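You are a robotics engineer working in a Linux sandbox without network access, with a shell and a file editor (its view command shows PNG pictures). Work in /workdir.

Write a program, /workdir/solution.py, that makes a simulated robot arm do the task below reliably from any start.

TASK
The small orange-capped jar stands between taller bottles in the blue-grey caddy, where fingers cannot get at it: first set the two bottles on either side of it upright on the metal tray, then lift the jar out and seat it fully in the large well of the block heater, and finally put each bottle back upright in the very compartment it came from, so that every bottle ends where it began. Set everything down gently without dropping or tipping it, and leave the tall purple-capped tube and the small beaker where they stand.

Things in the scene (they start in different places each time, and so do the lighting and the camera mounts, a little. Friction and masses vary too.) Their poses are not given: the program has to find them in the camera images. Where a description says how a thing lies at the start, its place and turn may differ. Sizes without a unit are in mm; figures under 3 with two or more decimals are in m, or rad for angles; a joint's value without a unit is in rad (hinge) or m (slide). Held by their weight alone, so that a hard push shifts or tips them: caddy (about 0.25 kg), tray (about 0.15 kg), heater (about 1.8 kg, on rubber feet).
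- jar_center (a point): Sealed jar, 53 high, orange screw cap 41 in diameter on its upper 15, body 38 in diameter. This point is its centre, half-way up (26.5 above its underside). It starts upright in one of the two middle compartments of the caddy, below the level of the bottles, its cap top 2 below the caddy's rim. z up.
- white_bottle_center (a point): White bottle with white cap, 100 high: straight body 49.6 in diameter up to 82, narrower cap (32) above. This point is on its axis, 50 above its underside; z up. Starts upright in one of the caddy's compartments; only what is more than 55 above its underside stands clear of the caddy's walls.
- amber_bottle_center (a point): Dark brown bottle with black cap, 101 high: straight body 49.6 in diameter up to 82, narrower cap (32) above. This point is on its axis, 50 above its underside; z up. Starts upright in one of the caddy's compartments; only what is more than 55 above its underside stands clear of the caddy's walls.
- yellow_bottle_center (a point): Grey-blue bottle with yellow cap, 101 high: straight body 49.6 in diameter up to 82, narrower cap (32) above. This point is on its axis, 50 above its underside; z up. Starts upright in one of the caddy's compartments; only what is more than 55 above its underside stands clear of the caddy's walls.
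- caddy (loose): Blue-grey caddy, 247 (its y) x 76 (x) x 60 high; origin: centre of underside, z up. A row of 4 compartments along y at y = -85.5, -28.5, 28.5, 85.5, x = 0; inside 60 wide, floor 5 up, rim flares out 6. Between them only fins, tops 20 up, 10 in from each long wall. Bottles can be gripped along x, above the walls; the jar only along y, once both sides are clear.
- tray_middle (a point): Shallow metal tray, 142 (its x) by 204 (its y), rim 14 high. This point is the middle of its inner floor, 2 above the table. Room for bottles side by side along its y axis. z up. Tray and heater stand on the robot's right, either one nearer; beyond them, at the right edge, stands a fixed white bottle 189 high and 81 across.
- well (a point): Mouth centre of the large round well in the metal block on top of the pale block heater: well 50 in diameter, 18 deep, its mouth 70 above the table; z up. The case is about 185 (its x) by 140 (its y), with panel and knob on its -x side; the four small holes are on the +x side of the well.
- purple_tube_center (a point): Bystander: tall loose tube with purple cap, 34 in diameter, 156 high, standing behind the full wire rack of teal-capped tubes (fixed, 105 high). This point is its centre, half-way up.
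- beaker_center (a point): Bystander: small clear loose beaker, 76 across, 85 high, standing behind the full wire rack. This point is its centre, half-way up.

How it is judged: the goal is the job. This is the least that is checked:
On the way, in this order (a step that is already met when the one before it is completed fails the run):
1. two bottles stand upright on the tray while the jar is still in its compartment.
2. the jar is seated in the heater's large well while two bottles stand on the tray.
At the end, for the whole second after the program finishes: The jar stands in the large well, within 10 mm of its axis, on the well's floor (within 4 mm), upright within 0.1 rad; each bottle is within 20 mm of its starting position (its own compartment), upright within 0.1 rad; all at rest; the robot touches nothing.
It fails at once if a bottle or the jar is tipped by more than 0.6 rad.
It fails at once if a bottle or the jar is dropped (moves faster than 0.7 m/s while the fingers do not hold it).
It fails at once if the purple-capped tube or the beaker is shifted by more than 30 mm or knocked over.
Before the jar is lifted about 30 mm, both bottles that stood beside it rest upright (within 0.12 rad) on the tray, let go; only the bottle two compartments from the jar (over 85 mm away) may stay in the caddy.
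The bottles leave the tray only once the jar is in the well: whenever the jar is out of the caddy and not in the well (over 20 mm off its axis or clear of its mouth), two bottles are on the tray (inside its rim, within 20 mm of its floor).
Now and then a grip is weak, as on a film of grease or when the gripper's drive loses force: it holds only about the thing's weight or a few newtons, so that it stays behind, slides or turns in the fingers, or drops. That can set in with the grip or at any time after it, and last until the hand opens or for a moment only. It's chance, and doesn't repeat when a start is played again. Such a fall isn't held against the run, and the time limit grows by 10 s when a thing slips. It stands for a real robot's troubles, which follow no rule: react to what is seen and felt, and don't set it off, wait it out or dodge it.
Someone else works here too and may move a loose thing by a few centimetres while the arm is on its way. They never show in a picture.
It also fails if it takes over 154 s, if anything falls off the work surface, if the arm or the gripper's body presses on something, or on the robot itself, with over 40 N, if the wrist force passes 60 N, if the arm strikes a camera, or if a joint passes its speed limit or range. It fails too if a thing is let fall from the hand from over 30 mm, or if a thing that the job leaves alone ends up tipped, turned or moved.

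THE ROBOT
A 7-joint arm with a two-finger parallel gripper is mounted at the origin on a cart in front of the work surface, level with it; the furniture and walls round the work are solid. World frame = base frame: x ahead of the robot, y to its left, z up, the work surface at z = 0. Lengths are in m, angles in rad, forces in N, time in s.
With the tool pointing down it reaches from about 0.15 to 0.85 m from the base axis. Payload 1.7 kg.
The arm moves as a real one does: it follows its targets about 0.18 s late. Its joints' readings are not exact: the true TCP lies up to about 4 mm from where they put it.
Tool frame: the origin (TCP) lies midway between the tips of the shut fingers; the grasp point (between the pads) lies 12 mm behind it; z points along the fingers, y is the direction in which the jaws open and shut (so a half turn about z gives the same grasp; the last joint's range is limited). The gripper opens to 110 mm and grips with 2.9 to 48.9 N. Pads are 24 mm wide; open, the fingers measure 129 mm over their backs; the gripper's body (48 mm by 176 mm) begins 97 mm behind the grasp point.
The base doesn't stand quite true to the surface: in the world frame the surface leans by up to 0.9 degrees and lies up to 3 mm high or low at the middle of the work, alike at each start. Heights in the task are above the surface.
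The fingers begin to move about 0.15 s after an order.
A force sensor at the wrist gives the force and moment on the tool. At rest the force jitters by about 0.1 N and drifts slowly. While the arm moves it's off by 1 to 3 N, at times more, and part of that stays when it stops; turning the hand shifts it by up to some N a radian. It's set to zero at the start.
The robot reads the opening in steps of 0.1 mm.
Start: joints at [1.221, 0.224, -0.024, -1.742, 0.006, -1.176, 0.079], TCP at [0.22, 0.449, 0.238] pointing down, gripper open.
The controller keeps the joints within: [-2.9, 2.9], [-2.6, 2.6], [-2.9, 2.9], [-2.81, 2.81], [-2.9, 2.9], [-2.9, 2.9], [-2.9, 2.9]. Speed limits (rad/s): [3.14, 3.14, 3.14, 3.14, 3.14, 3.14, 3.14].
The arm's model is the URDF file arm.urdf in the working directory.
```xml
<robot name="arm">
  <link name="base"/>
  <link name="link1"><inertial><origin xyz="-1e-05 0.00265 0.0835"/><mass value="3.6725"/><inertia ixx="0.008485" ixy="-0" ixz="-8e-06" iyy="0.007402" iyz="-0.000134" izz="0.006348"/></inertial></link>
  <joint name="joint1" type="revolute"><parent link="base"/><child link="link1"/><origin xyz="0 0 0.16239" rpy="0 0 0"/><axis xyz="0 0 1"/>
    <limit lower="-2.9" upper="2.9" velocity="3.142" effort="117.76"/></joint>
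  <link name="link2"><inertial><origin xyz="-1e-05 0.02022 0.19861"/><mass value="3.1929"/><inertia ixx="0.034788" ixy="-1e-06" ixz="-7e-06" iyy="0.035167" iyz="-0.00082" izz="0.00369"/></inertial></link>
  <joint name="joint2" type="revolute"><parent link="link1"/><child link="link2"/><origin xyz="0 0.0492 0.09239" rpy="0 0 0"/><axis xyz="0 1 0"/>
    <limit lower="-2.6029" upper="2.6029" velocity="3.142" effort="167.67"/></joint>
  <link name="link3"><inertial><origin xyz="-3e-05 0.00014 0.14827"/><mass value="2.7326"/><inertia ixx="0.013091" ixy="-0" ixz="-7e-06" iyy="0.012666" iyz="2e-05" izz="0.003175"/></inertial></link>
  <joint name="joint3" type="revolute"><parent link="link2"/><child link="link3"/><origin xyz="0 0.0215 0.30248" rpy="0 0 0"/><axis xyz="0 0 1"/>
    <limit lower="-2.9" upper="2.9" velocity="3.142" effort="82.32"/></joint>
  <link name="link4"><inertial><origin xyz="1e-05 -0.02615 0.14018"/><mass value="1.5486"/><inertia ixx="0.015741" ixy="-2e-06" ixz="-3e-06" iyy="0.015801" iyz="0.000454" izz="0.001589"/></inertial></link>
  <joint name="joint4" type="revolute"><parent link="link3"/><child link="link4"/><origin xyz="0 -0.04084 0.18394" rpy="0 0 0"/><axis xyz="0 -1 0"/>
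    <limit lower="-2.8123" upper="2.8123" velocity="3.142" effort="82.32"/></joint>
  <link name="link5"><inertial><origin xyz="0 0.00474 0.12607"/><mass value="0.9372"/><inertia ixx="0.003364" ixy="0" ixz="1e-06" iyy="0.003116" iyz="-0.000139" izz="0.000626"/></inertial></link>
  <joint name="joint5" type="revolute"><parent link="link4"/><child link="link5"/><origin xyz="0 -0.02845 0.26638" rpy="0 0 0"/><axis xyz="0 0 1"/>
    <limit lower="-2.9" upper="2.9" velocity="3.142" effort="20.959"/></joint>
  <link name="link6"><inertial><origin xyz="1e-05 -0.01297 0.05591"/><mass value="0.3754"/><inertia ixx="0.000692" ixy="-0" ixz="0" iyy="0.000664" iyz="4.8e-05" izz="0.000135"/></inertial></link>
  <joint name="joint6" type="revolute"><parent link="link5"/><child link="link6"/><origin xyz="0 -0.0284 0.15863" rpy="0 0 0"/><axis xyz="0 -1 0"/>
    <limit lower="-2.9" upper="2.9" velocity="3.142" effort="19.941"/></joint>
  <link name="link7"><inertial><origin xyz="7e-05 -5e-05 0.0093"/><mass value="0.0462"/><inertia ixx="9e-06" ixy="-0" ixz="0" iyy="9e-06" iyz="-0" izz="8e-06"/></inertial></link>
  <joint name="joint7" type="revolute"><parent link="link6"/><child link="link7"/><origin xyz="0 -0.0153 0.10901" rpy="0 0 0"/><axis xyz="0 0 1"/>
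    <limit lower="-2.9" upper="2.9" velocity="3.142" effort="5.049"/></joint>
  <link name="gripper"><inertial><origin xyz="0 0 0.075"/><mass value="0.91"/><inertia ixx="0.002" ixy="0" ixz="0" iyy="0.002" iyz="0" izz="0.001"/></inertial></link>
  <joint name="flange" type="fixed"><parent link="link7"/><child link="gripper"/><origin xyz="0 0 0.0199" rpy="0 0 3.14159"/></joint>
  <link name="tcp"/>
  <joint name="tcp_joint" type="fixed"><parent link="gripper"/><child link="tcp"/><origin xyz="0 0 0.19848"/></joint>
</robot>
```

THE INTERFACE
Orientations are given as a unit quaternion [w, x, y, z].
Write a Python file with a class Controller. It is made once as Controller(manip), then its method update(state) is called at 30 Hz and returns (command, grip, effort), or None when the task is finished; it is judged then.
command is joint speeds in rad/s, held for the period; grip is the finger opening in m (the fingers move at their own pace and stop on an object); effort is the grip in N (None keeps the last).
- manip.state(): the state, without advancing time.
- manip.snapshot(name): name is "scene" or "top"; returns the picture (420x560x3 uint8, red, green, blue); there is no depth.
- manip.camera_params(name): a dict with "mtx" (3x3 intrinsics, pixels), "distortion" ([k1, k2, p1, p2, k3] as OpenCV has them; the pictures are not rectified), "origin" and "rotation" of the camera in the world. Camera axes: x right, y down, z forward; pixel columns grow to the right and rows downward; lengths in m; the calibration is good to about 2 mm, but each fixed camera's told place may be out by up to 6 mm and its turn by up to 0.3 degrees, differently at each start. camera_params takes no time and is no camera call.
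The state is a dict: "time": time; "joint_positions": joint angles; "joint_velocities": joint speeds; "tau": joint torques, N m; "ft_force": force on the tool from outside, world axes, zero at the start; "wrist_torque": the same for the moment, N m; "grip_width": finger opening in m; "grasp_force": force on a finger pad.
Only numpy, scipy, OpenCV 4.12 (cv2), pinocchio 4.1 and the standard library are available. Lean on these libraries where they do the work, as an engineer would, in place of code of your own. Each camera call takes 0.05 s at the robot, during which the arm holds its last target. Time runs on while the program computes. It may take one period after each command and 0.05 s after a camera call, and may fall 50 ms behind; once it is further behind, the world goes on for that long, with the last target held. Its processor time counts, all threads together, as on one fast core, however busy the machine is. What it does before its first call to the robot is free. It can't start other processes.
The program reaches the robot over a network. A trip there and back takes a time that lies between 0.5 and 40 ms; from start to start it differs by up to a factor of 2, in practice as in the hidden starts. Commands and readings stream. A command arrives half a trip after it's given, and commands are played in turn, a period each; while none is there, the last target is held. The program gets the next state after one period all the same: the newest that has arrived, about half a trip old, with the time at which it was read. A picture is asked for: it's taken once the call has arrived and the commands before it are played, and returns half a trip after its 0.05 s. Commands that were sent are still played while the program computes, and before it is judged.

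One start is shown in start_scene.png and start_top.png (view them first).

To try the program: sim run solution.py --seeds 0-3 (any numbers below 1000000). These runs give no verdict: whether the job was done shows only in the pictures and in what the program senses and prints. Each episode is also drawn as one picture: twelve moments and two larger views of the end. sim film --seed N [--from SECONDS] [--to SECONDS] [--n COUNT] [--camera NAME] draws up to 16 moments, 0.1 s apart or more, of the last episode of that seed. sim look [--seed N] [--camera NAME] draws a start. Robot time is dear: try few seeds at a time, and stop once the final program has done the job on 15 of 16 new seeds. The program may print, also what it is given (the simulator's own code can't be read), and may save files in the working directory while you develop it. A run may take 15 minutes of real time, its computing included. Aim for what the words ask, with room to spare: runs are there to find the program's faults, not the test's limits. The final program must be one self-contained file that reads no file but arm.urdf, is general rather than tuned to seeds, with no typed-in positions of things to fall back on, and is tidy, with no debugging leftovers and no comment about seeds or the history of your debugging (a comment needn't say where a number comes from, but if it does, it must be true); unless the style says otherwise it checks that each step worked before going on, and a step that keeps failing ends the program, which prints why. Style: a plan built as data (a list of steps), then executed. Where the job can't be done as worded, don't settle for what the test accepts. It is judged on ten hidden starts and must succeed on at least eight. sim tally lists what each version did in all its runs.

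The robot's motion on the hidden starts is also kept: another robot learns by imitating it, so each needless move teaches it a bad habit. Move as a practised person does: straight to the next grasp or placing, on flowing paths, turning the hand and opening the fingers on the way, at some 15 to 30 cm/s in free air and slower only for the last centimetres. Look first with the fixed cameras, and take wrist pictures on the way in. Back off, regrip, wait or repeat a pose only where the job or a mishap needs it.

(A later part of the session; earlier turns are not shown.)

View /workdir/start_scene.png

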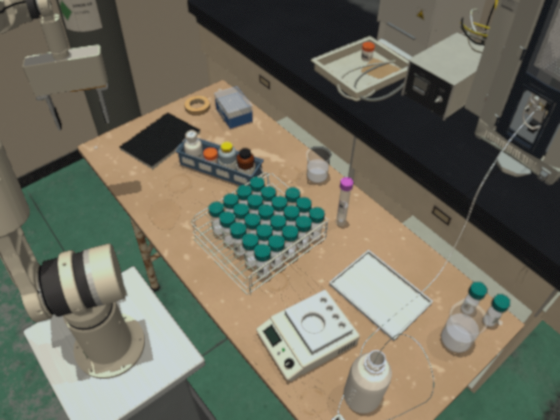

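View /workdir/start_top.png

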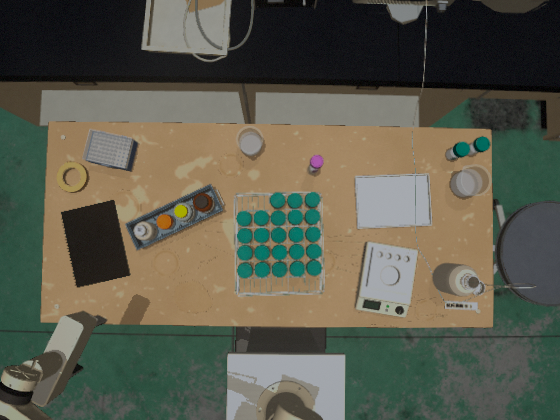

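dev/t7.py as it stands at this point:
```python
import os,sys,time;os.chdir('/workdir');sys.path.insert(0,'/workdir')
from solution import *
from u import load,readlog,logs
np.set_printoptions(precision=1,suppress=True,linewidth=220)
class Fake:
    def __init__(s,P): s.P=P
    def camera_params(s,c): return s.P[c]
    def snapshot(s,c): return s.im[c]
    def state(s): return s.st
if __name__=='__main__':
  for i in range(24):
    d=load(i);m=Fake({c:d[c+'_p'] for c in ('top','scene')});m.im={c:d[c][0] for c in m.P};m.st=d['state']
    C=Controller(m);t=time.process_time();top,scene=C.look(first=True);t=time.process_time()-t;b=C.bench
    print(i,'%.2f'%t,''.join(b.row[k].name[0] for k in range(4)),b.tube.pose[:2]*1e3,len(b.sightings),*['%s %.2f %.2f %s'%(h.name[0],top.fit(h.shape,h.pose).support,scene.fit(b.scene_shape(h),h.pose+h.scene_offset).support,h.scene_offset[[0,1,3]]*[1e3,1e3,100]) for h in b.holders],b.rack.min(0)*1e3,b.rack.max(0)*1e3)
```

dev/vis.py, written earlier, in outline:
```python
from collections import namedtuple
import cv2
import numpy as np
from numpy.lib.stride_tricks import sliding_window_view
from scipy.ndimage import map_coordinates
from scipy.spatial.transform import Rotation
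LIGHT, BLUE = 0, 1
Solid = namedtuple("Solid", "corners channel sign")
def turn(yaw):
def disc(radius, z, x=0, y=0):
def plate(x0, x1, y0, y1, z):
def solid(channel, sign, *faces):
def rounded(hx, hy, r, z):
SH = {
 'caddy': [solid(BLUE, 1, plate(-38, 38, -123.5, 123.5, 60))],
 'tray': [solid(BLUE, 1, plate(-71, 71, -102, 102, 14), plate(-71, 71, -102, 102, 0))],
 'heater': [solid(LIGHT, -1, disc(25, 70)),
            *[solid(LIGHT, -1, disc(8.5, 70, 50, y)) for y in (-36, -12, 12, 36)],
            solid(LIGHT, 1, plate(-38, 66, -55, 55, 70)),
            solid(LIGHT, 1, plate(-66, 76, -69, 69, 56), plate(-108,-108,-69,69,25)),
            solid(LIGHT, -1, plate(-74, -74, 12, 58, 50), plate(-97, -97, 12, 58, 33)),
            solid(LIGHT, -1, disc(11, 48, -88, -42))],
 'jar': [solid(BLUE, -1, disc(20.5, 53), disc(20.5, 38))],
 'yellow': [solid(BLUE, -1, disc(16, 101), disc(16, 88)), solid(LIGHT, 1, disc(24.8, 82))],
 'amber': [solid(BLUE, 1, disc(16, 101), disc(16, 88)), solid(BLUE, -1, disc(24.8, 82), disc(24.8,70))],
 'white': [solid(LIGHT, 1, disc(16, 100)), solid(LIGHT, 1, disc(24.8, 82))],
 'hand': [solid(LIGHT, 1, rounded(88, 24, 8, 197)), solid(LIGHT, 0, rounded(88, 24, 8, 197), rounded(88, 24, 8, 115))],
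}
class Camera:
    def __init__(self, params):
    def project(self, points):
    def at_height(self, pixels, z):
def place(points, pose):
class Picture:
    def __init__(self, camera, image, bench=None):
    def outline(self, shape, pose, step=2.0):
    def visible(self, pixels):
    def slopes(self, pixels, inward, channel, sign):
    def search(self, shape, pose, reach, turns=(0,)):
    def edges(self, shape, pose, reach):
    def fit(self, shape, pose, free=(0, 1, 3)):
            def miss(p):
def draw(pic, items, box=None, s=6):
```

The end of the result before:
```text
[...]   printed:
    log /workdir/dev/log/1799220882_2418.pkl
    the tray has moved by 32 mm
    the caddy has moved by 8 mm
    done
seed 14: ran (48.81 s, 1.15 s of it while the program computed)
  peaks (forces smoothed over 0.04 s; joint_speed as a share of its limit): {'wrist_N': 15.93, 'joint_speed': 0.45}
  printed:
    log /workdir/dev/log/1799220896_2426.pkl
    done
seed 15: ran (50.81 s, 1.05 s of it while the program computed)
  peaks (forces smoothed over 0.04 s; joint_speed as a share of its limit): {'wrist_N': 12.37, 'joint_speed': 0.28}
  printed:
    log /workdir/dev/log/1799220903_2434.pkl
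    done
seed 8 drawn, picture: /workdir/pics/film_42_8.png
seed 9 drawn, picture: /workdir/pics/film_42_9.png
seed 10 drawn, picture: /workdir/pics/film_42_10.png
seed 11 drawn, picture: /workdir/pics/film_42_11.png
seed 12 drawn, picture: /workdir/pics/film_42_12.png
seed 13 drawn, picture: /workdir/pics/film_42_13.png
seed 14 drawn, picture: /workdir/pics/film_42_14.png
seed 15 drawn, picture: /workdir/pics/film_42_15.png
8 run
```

```bash
cd /workdir/dev; cat > t8.py <<'E'
from t7 import *
import vis,io,contextlib,copy
def restore(L,st,im,c='scene'):
    m=Fake(L['params']);m.im={c:im};m.st=st;C=Controller(m);b=C.bench;T={t.name:t for t in b.holders+b.items+[b.tube]}
    for n,(p,h,o,ms) in st['bench'].items(): T[n].pose=None if p is None else p.copy();T[n].holder=T.get(h);T[n].scene_offset=o.copy()
    b.sightings=st['sight'];b.rack=st['rack'];return C,b,T
def show(pic,im,items,box=(110,110),s=4):
    px=np.vstack([pic.camera.project(to_world(pic.outline(sh,p,2)[0],p)) for sh,p in items]);c=((px.min(0)+px.max(0))/2).astype(int);h=np.array(box)//2
    im=im.copy();im[np.isnan(pic.channels[0])]//=2
    o=cv2.warpAffine(im,np.array([[s,0,-(c[0]-h[0])*s],[0,s,-(c[1]-h[1])*s]],float),(int(2*h[0]*s),int(2*h[1]*s)),flags=cv2.INTER_CUBIC)
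    for q in px: cv2.circle(o,tuple(np.round((q-c+h)*s).astype(int)),1,(255,0,255),-1)
    return o[...,::-1]
if __name__=='__main__':
  rng=np.random.default_rng(0);ims=[];R={}
  for fi,f in enumerate(logs()):
    L=readlog(f)
    for c,i,st,im in L['pics']:
        if 'thing' not in st: continue
        C,b,T=restore(L,st,im);th=T[st['thing']];th=b.caddy if th.holder is b.caddy else th
        t=time.process_time();sc=C.side_view(st['hang']);sh=b.scene_shape(th);ex=th.pose+th.scene_offset
        with contextlib.redirect_stdout(io.StringIO()): mv=b.glance(sc,th)
        t=time.process_time()-t
        here=sc.fit(sh,ex,th in b.holders);true=th.pose.copy();errs=[]
        for k in range(4):
            a=rng.uniform(0,6.3);r=rng.uniform(.015,.04);b.shift(th,true+[r*np.cos(a),r*np.sin(a),0,rng.uniform(-.1,.1)*(th in b.holders)])
            with contextlib.redirect_stdout(io.StringIO()): b.glance(sc,th)
            errs.append(apart(th.pose,true)*1e3)
        R.setdefault(th.name,[]).append([here.support,apart(here.pose,ex)*1e3,t,mv,*errs])
        if (mv and th.name!='tray') or max(errs)>5:
            print(fi,'%.1f'%st['time'],th.name,mv,'sup %.2f'%here.support,(here.pose-ex)*1e3,np.array(errs));ims.append(show(sc,im,[(sh,ex)]))
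  np.set_printoptions(precision=2)
  for n,r in R.items():
    r=np.array(r,float);print(n,len(r),'sup',np.percentile(r[:,0],[0,10,50]),'drift',np.percentile(r[:,1],[50,90,100]),'cpu %.3f'%r[:,2].mean(),'moved',r[:,3].sum(),'err',np.percentile(r[:,4:],[50,90,100]))
  if ims: vis.montage(ims[:20],4,'dev/z.png')
E
OMP_NUM_THREADS=1 python3 t8.py
```

View /workdir/dev/z.png

```text
1 29.7 white bottle False sup 0.38 [0.4 0.8 0.  0. ] [26.8 37.9 16.8 27.4]
1 34.2 caddy False sup 0.63 [-1.1 -3.4  0.  -3.8] [15.5 35.6  3.6  3.6]
2 35.3 caddy True sup 0.64 [ 3.9  5.5  0.  -0.6] [0.3 0.9 0.7 0.4]
2 35.6 caddy True sup 0.70 [-4.5 -8.6  0.  -1.7] [ 0.2  0.3 14.2  0. ]
2 36.0 caddy False sup 0.68 [-0.  -0.   0.  -1.1] [ 0.1 17.1  0.1 42.2]
2 46.3 caddy False sup 0.73 [-1.2 -2.9  0.   0.2] [14.8  2.9  3.9  3. ]
4 30.3 yellow bottle False sup 0.68 [0.4 0.  0.  0. ] [ 0.6 32.2  0.5  0.6]
5 30.1 white bottle False sup 0.38 [-0.1  0.   0.   0. ] [29.2 27.4 27.4 31.2]
5 34.7 caddy True sup 0.46 [ 2.6 -7.8  0.  -4.4] [0.6 0.8 0.7 0.7]
5 35.0 caddy False sup 0.48 [-0.   0.9  0.  -3.3] [ 1.4 24.6  1.2  5.3]
5 44.1 caddy False sup 0.31 [ 2.3 -4.1  0.   2.1] [5.1 5.2 5.  5.3]
7 31.1 white bottle False sup 0.58 [0.4 0.2 0.  0. ] [ 0.5  0.4 40.   0.5]
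caddy 43 sup [0.31 0.4  0.54] drift [1.1  3.59 9.66] cpu 0.028 moved 3.0 err [ 0.97  3.03 42.2 ]
tray 19 sup [0.   0.26 0.67] drift [0.31 0.6  7.28] cpu 0.014 moved 3.0 err [0.3  0.54 0.78]
heater 8 sup [0.54 0.61 0.67] drift [0.24 0.31 0.37] cpu 0.032 moved 0.0 err [0.22 0.36 0.39]
amber bottle 5 sup [0.4  0.42 0.46] drift [0.94 1.21 1.38] cpu 0.007 moved 0.0 err [0.89 1.31 1.43]
yellow bottle 6 sup [0.52 0.56 0.66] drift [0.51 1.3  1.68] cpu 0.007 moved 0.0 err [ 0.57  1.67 32.19]
white bottle 5 sup [0.38 0.38 0.44] drift [0.5  1.18 1.38] cpu 0.006 moved 0.0 err [ 1.36 31.82 40.02]
```

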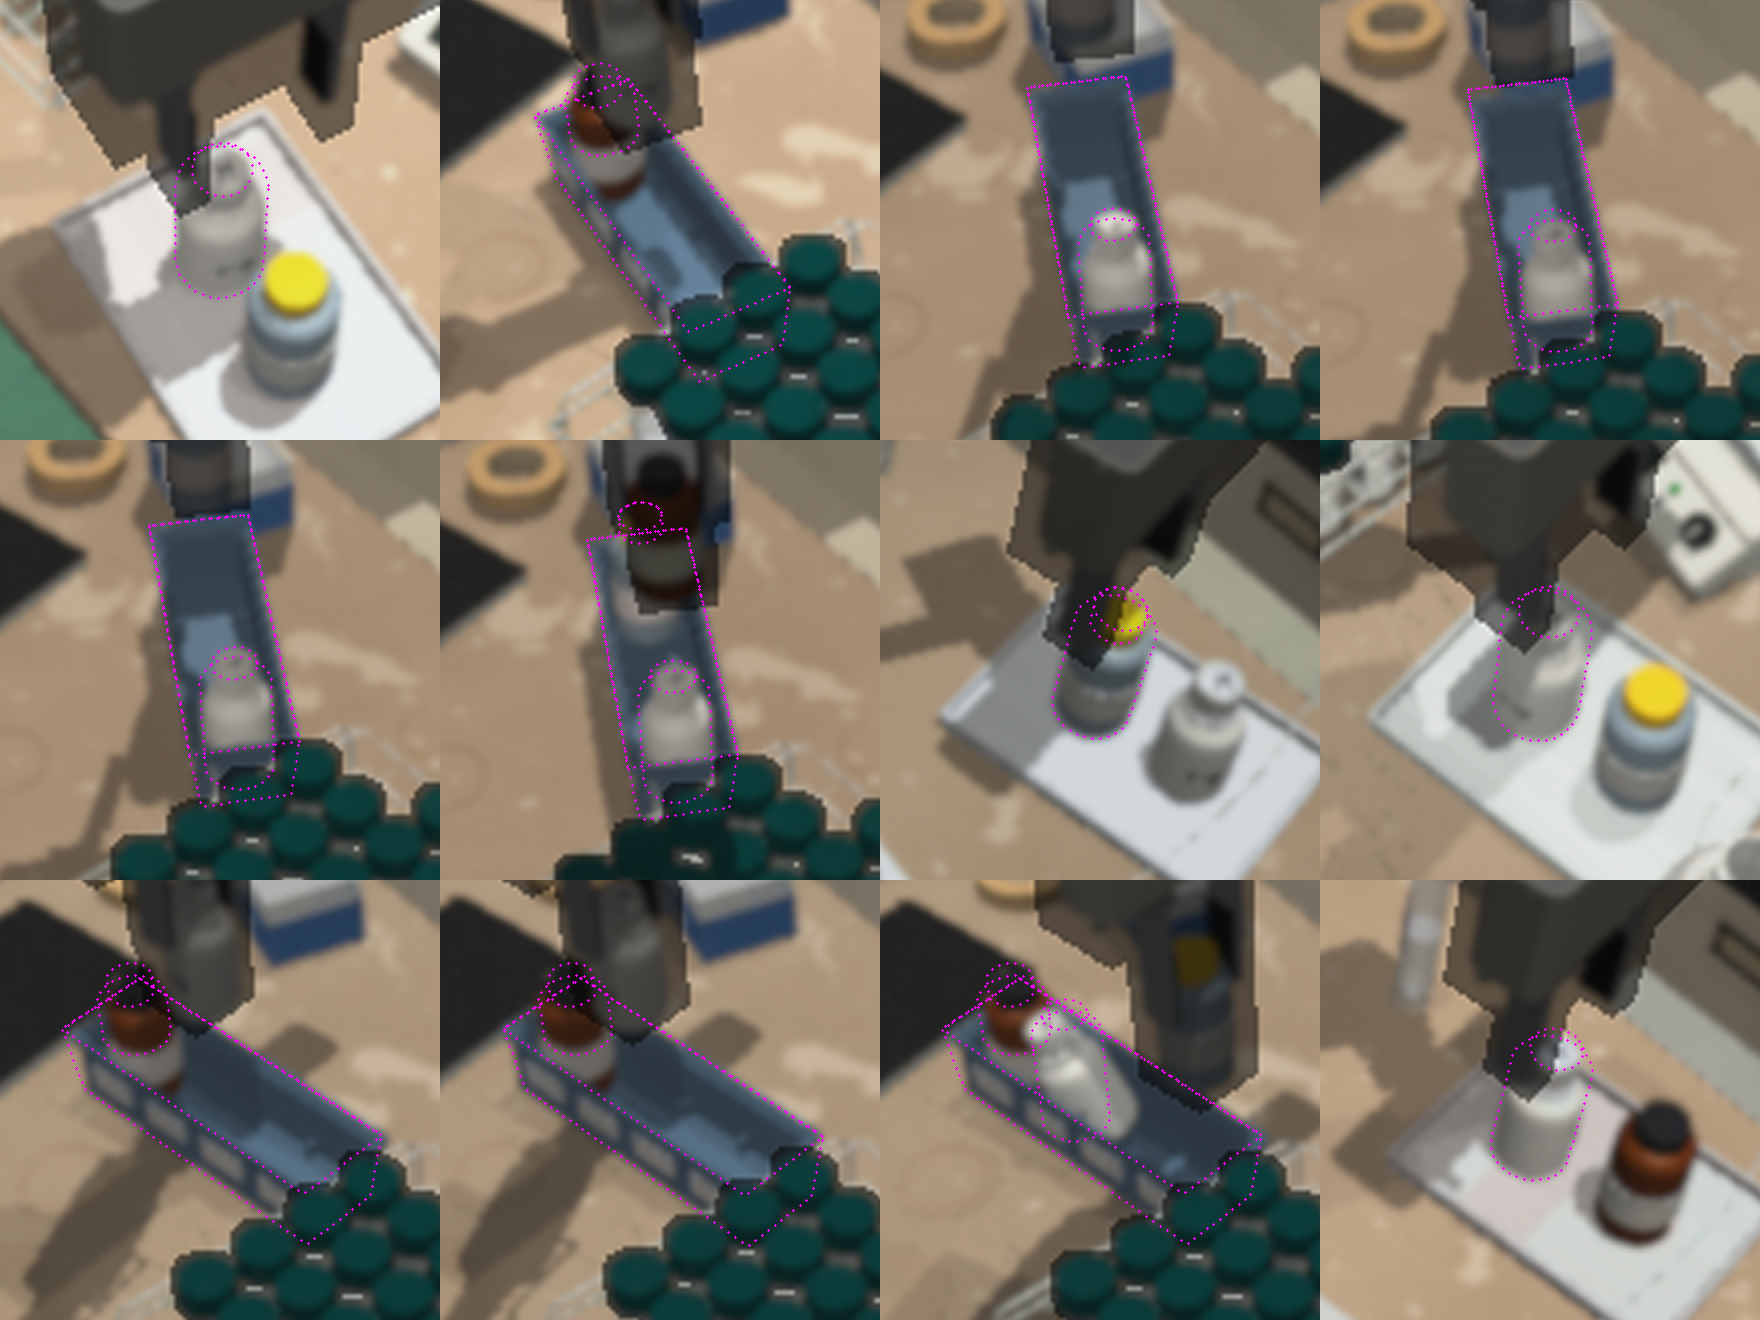

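```bash
cd /workdir/dev; cat > t9.py <<'E'
from t8 import *
ims=[]
for fi,f in enumerate(logs()):
    L=readlog(f);out={};P=[p for p in L['pics'] if p[0]=='top'];c0=None
    for c,i,st,im in P[1:]:
        C,b,T=restore(L,st,im,'top');top=C.hide_arm(C.snapshot('top'),.063)
        if c0 is None: c0=b.caddy.pose.copy()
        for it in b.items:
            if it.holder is None or top.exposure(it.shape,it.pose)<.85: continue
            m=top.search(it.shape,it.pose,.009)
            if it.holder is b.tray: out.setdefault('tray '+it.name[0],((m.pose-it.pose)[:3]@turn(it.pose[3]))[:2]*1e3);out['s'+it.name[0]]=round(m.support,2)
            if it.holder is b.heater: out['well']=(m.pose-b.heater.pose)[:2]*1e3
            if it.holder is b.caddy and b.jar.holder is b.heater:
                l=to_local(m.pose[:3],b.caddy.pose);out['back '+it.name[0]]=np.r_[l[0],min(l[1]-np.array(COMPARTMENTS),key=abs)]*1e3,round(m.support,2)
    print(fi,'caddy',(b.caddy.pose-c0)[[0,1,3]]*1e3,' '.join('%s %s'%(k,str(v).replace('array','').replace('np.float64','')) for k,v in out.items()))
    print('    sight',*[(e[:2]*1e3) for _,e,s in b.sightings])
    c,i,st,im=[p for p in L['pics'] if p[0]=='scene'][-1];C,b,T=restore(L,st,im);sc=C.snapshot('scene');u,v=sc.camera.project(b.caddy.pose[:3]+[0,0,.05])[0]
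    ims.append(cv2.resize(cv2.getRectSubPix(im,(110,100),(u,v)),None,fx=4,fy=4,interpolation=cv2.INTER_CUBIC)[...,::-1])
vis.montage(ims[:16],4,'dev/z.png')
E
OMP_NUM_THREADS=1 python3 t9.py
```

View /workdir/dev/z.png

```text
0 caddy [-0.  -0.1  0.1] tray y [0.5 3. ] sy 0.82 tray a [-1.8  4.1] sa 0.74 back w (([-1. ,  8.1]), (0.53)) well [0.3 2.5] back a (([-0.9, -3.8]), (0.61))
    sight [-1.5 -0.4] [-2.3 -0.1] [-0.7 -0.6] [-2.5 -0.3] [-2.  -0.6] [-2.  -0.6] [-1.5 -0.8] [-2.1 -0.4] [-2.4 -0.3] [-1.  -0.6] [-2.3 -0.1]
1 caddy [0.1 0.1 0.6] tray y [0.1 2.4] sy 0.84 tray w [0.6 0.9] sw 0.55 back a (([ 0.1, -0.3]), (0.62)) well [0.2 4. ] back w (([0.7, 1.7]), (0.53))
    sight [6.7 3.4] [5.4 4.1] [6.  4.8] [5.5 4.4] [5.6 4.5] [5.6 3.9] [5.8 4.1] [5.6 4.5] [5.5 4.2] [6.1 4.9] [5.2 4.1]
2 caddy [ 0.  -0.  -0.3] tray a [0.6 4.7] sa 0.67 tray y [1.  3.9] sy 0.82 back w (([-0.1,  4. ]), (0.34)) well [ 2.4 -1.7] back y (([-0.9,  0. ]), (0.67))
    sight [-8.  -0.8] [-9.2  0.5] [-9.4  0.2] [-9.4  0.1] [-6.9  1.2] [-8.9  1.4] [-9.4  0.3] [-9.2  0.5]
3 caddy [ 0.  -0.   0.3] tray a [1.3 3.9] sa 0.83 tray w [-0.7  0.5] sw 0.46 back y (([-1. ,  1.7]), (0.62)) well [-0.6  2.3] back w (([-3. , -0.4]), (0.29))
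    sight [-0.7  1.9] [-1.5  3.3] [-0.3  4.2] [-1.6  2.6] [-0.7  4.4] [-1.6  2.7] [-1.2  4.6] [-0.6  4.4] [-1.6  2.7] [-0.5  4.8] [-1.5  3.3]
4 caddy [ 0.  -0.1 -0.3] tray w [1.5 1.4] sw 0.55 tray y [0.4 1.2] sy 0.81 back a (([-0.5, -0.4]), (0.64)) well [0.7 3.8] back y (([0.7, 0.2]), (0.57))
    sight [-0.2  4.2] [-2.   4.9] [-1.8  6.6] [-1.8  5.1] [-2.2  7. ] [-1.4  5.4] [-1.9  7.1] [-2.1  7. ] [-1.8  5. ] [-1.2  6.5] [-1.9  5. ]
5 caddy [0.  0.  0.1] tray y [2.1 1.5] sy 0.81 tray w [3.5 6.4] sw 0.54 back a (([-1.7,  8.8]), (0.55)) well [0.  2.2] back w (([ 3.5, -6.1]), (0.36))
    sight [1.1 3.5] [1.4 3.6] [2.6 3.8] [1.5 3.8] [1.9 3.7] [2.4 3.6] [2.2 3.8] [1.4 3.5] [2.5 3.8] [1.4 3.6]
6 caddy [ 0.  -0.1  0.1] tray a [3.1 1.6] sa 0.78 tray y [0.5 1.2] sy 0.71 back w (([ 0.7, -0.6]), (0.41)) well [4.5 1.3] back y (([-1.3, -0. ]), (0.69))
    sight [-4.8  6.2] [-4.5  7.6] [-0.7  7.4] [-4.5  7.4] [-3.1  7.1] [-4.4  7.7] [-1.2  7.5] [-2.8  7.2] [-4.4  7.3] [-0.7  7.2] [-4.3  7.7]
7 caddy [-0.  -0.  -0.4] tray a [1.8 3.8] sa 0.85 tray w [0.2 1.8] sw 0.53 back y (([0.5, 1.6]), (0.5)) well [2.2 1.7] back w (([-0.6,  1.9]), (0.47))
    sight [-2.5  3.5] [-2.2  4.5] [0.4 5.2] [-2.6  4.7] [-0.7  5. ] [-3.   4.7] [-0.7  4.4] [-0.6  5. ] [-2.4  4.5] [0.4 5.1] [-2.4  4.8]
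```

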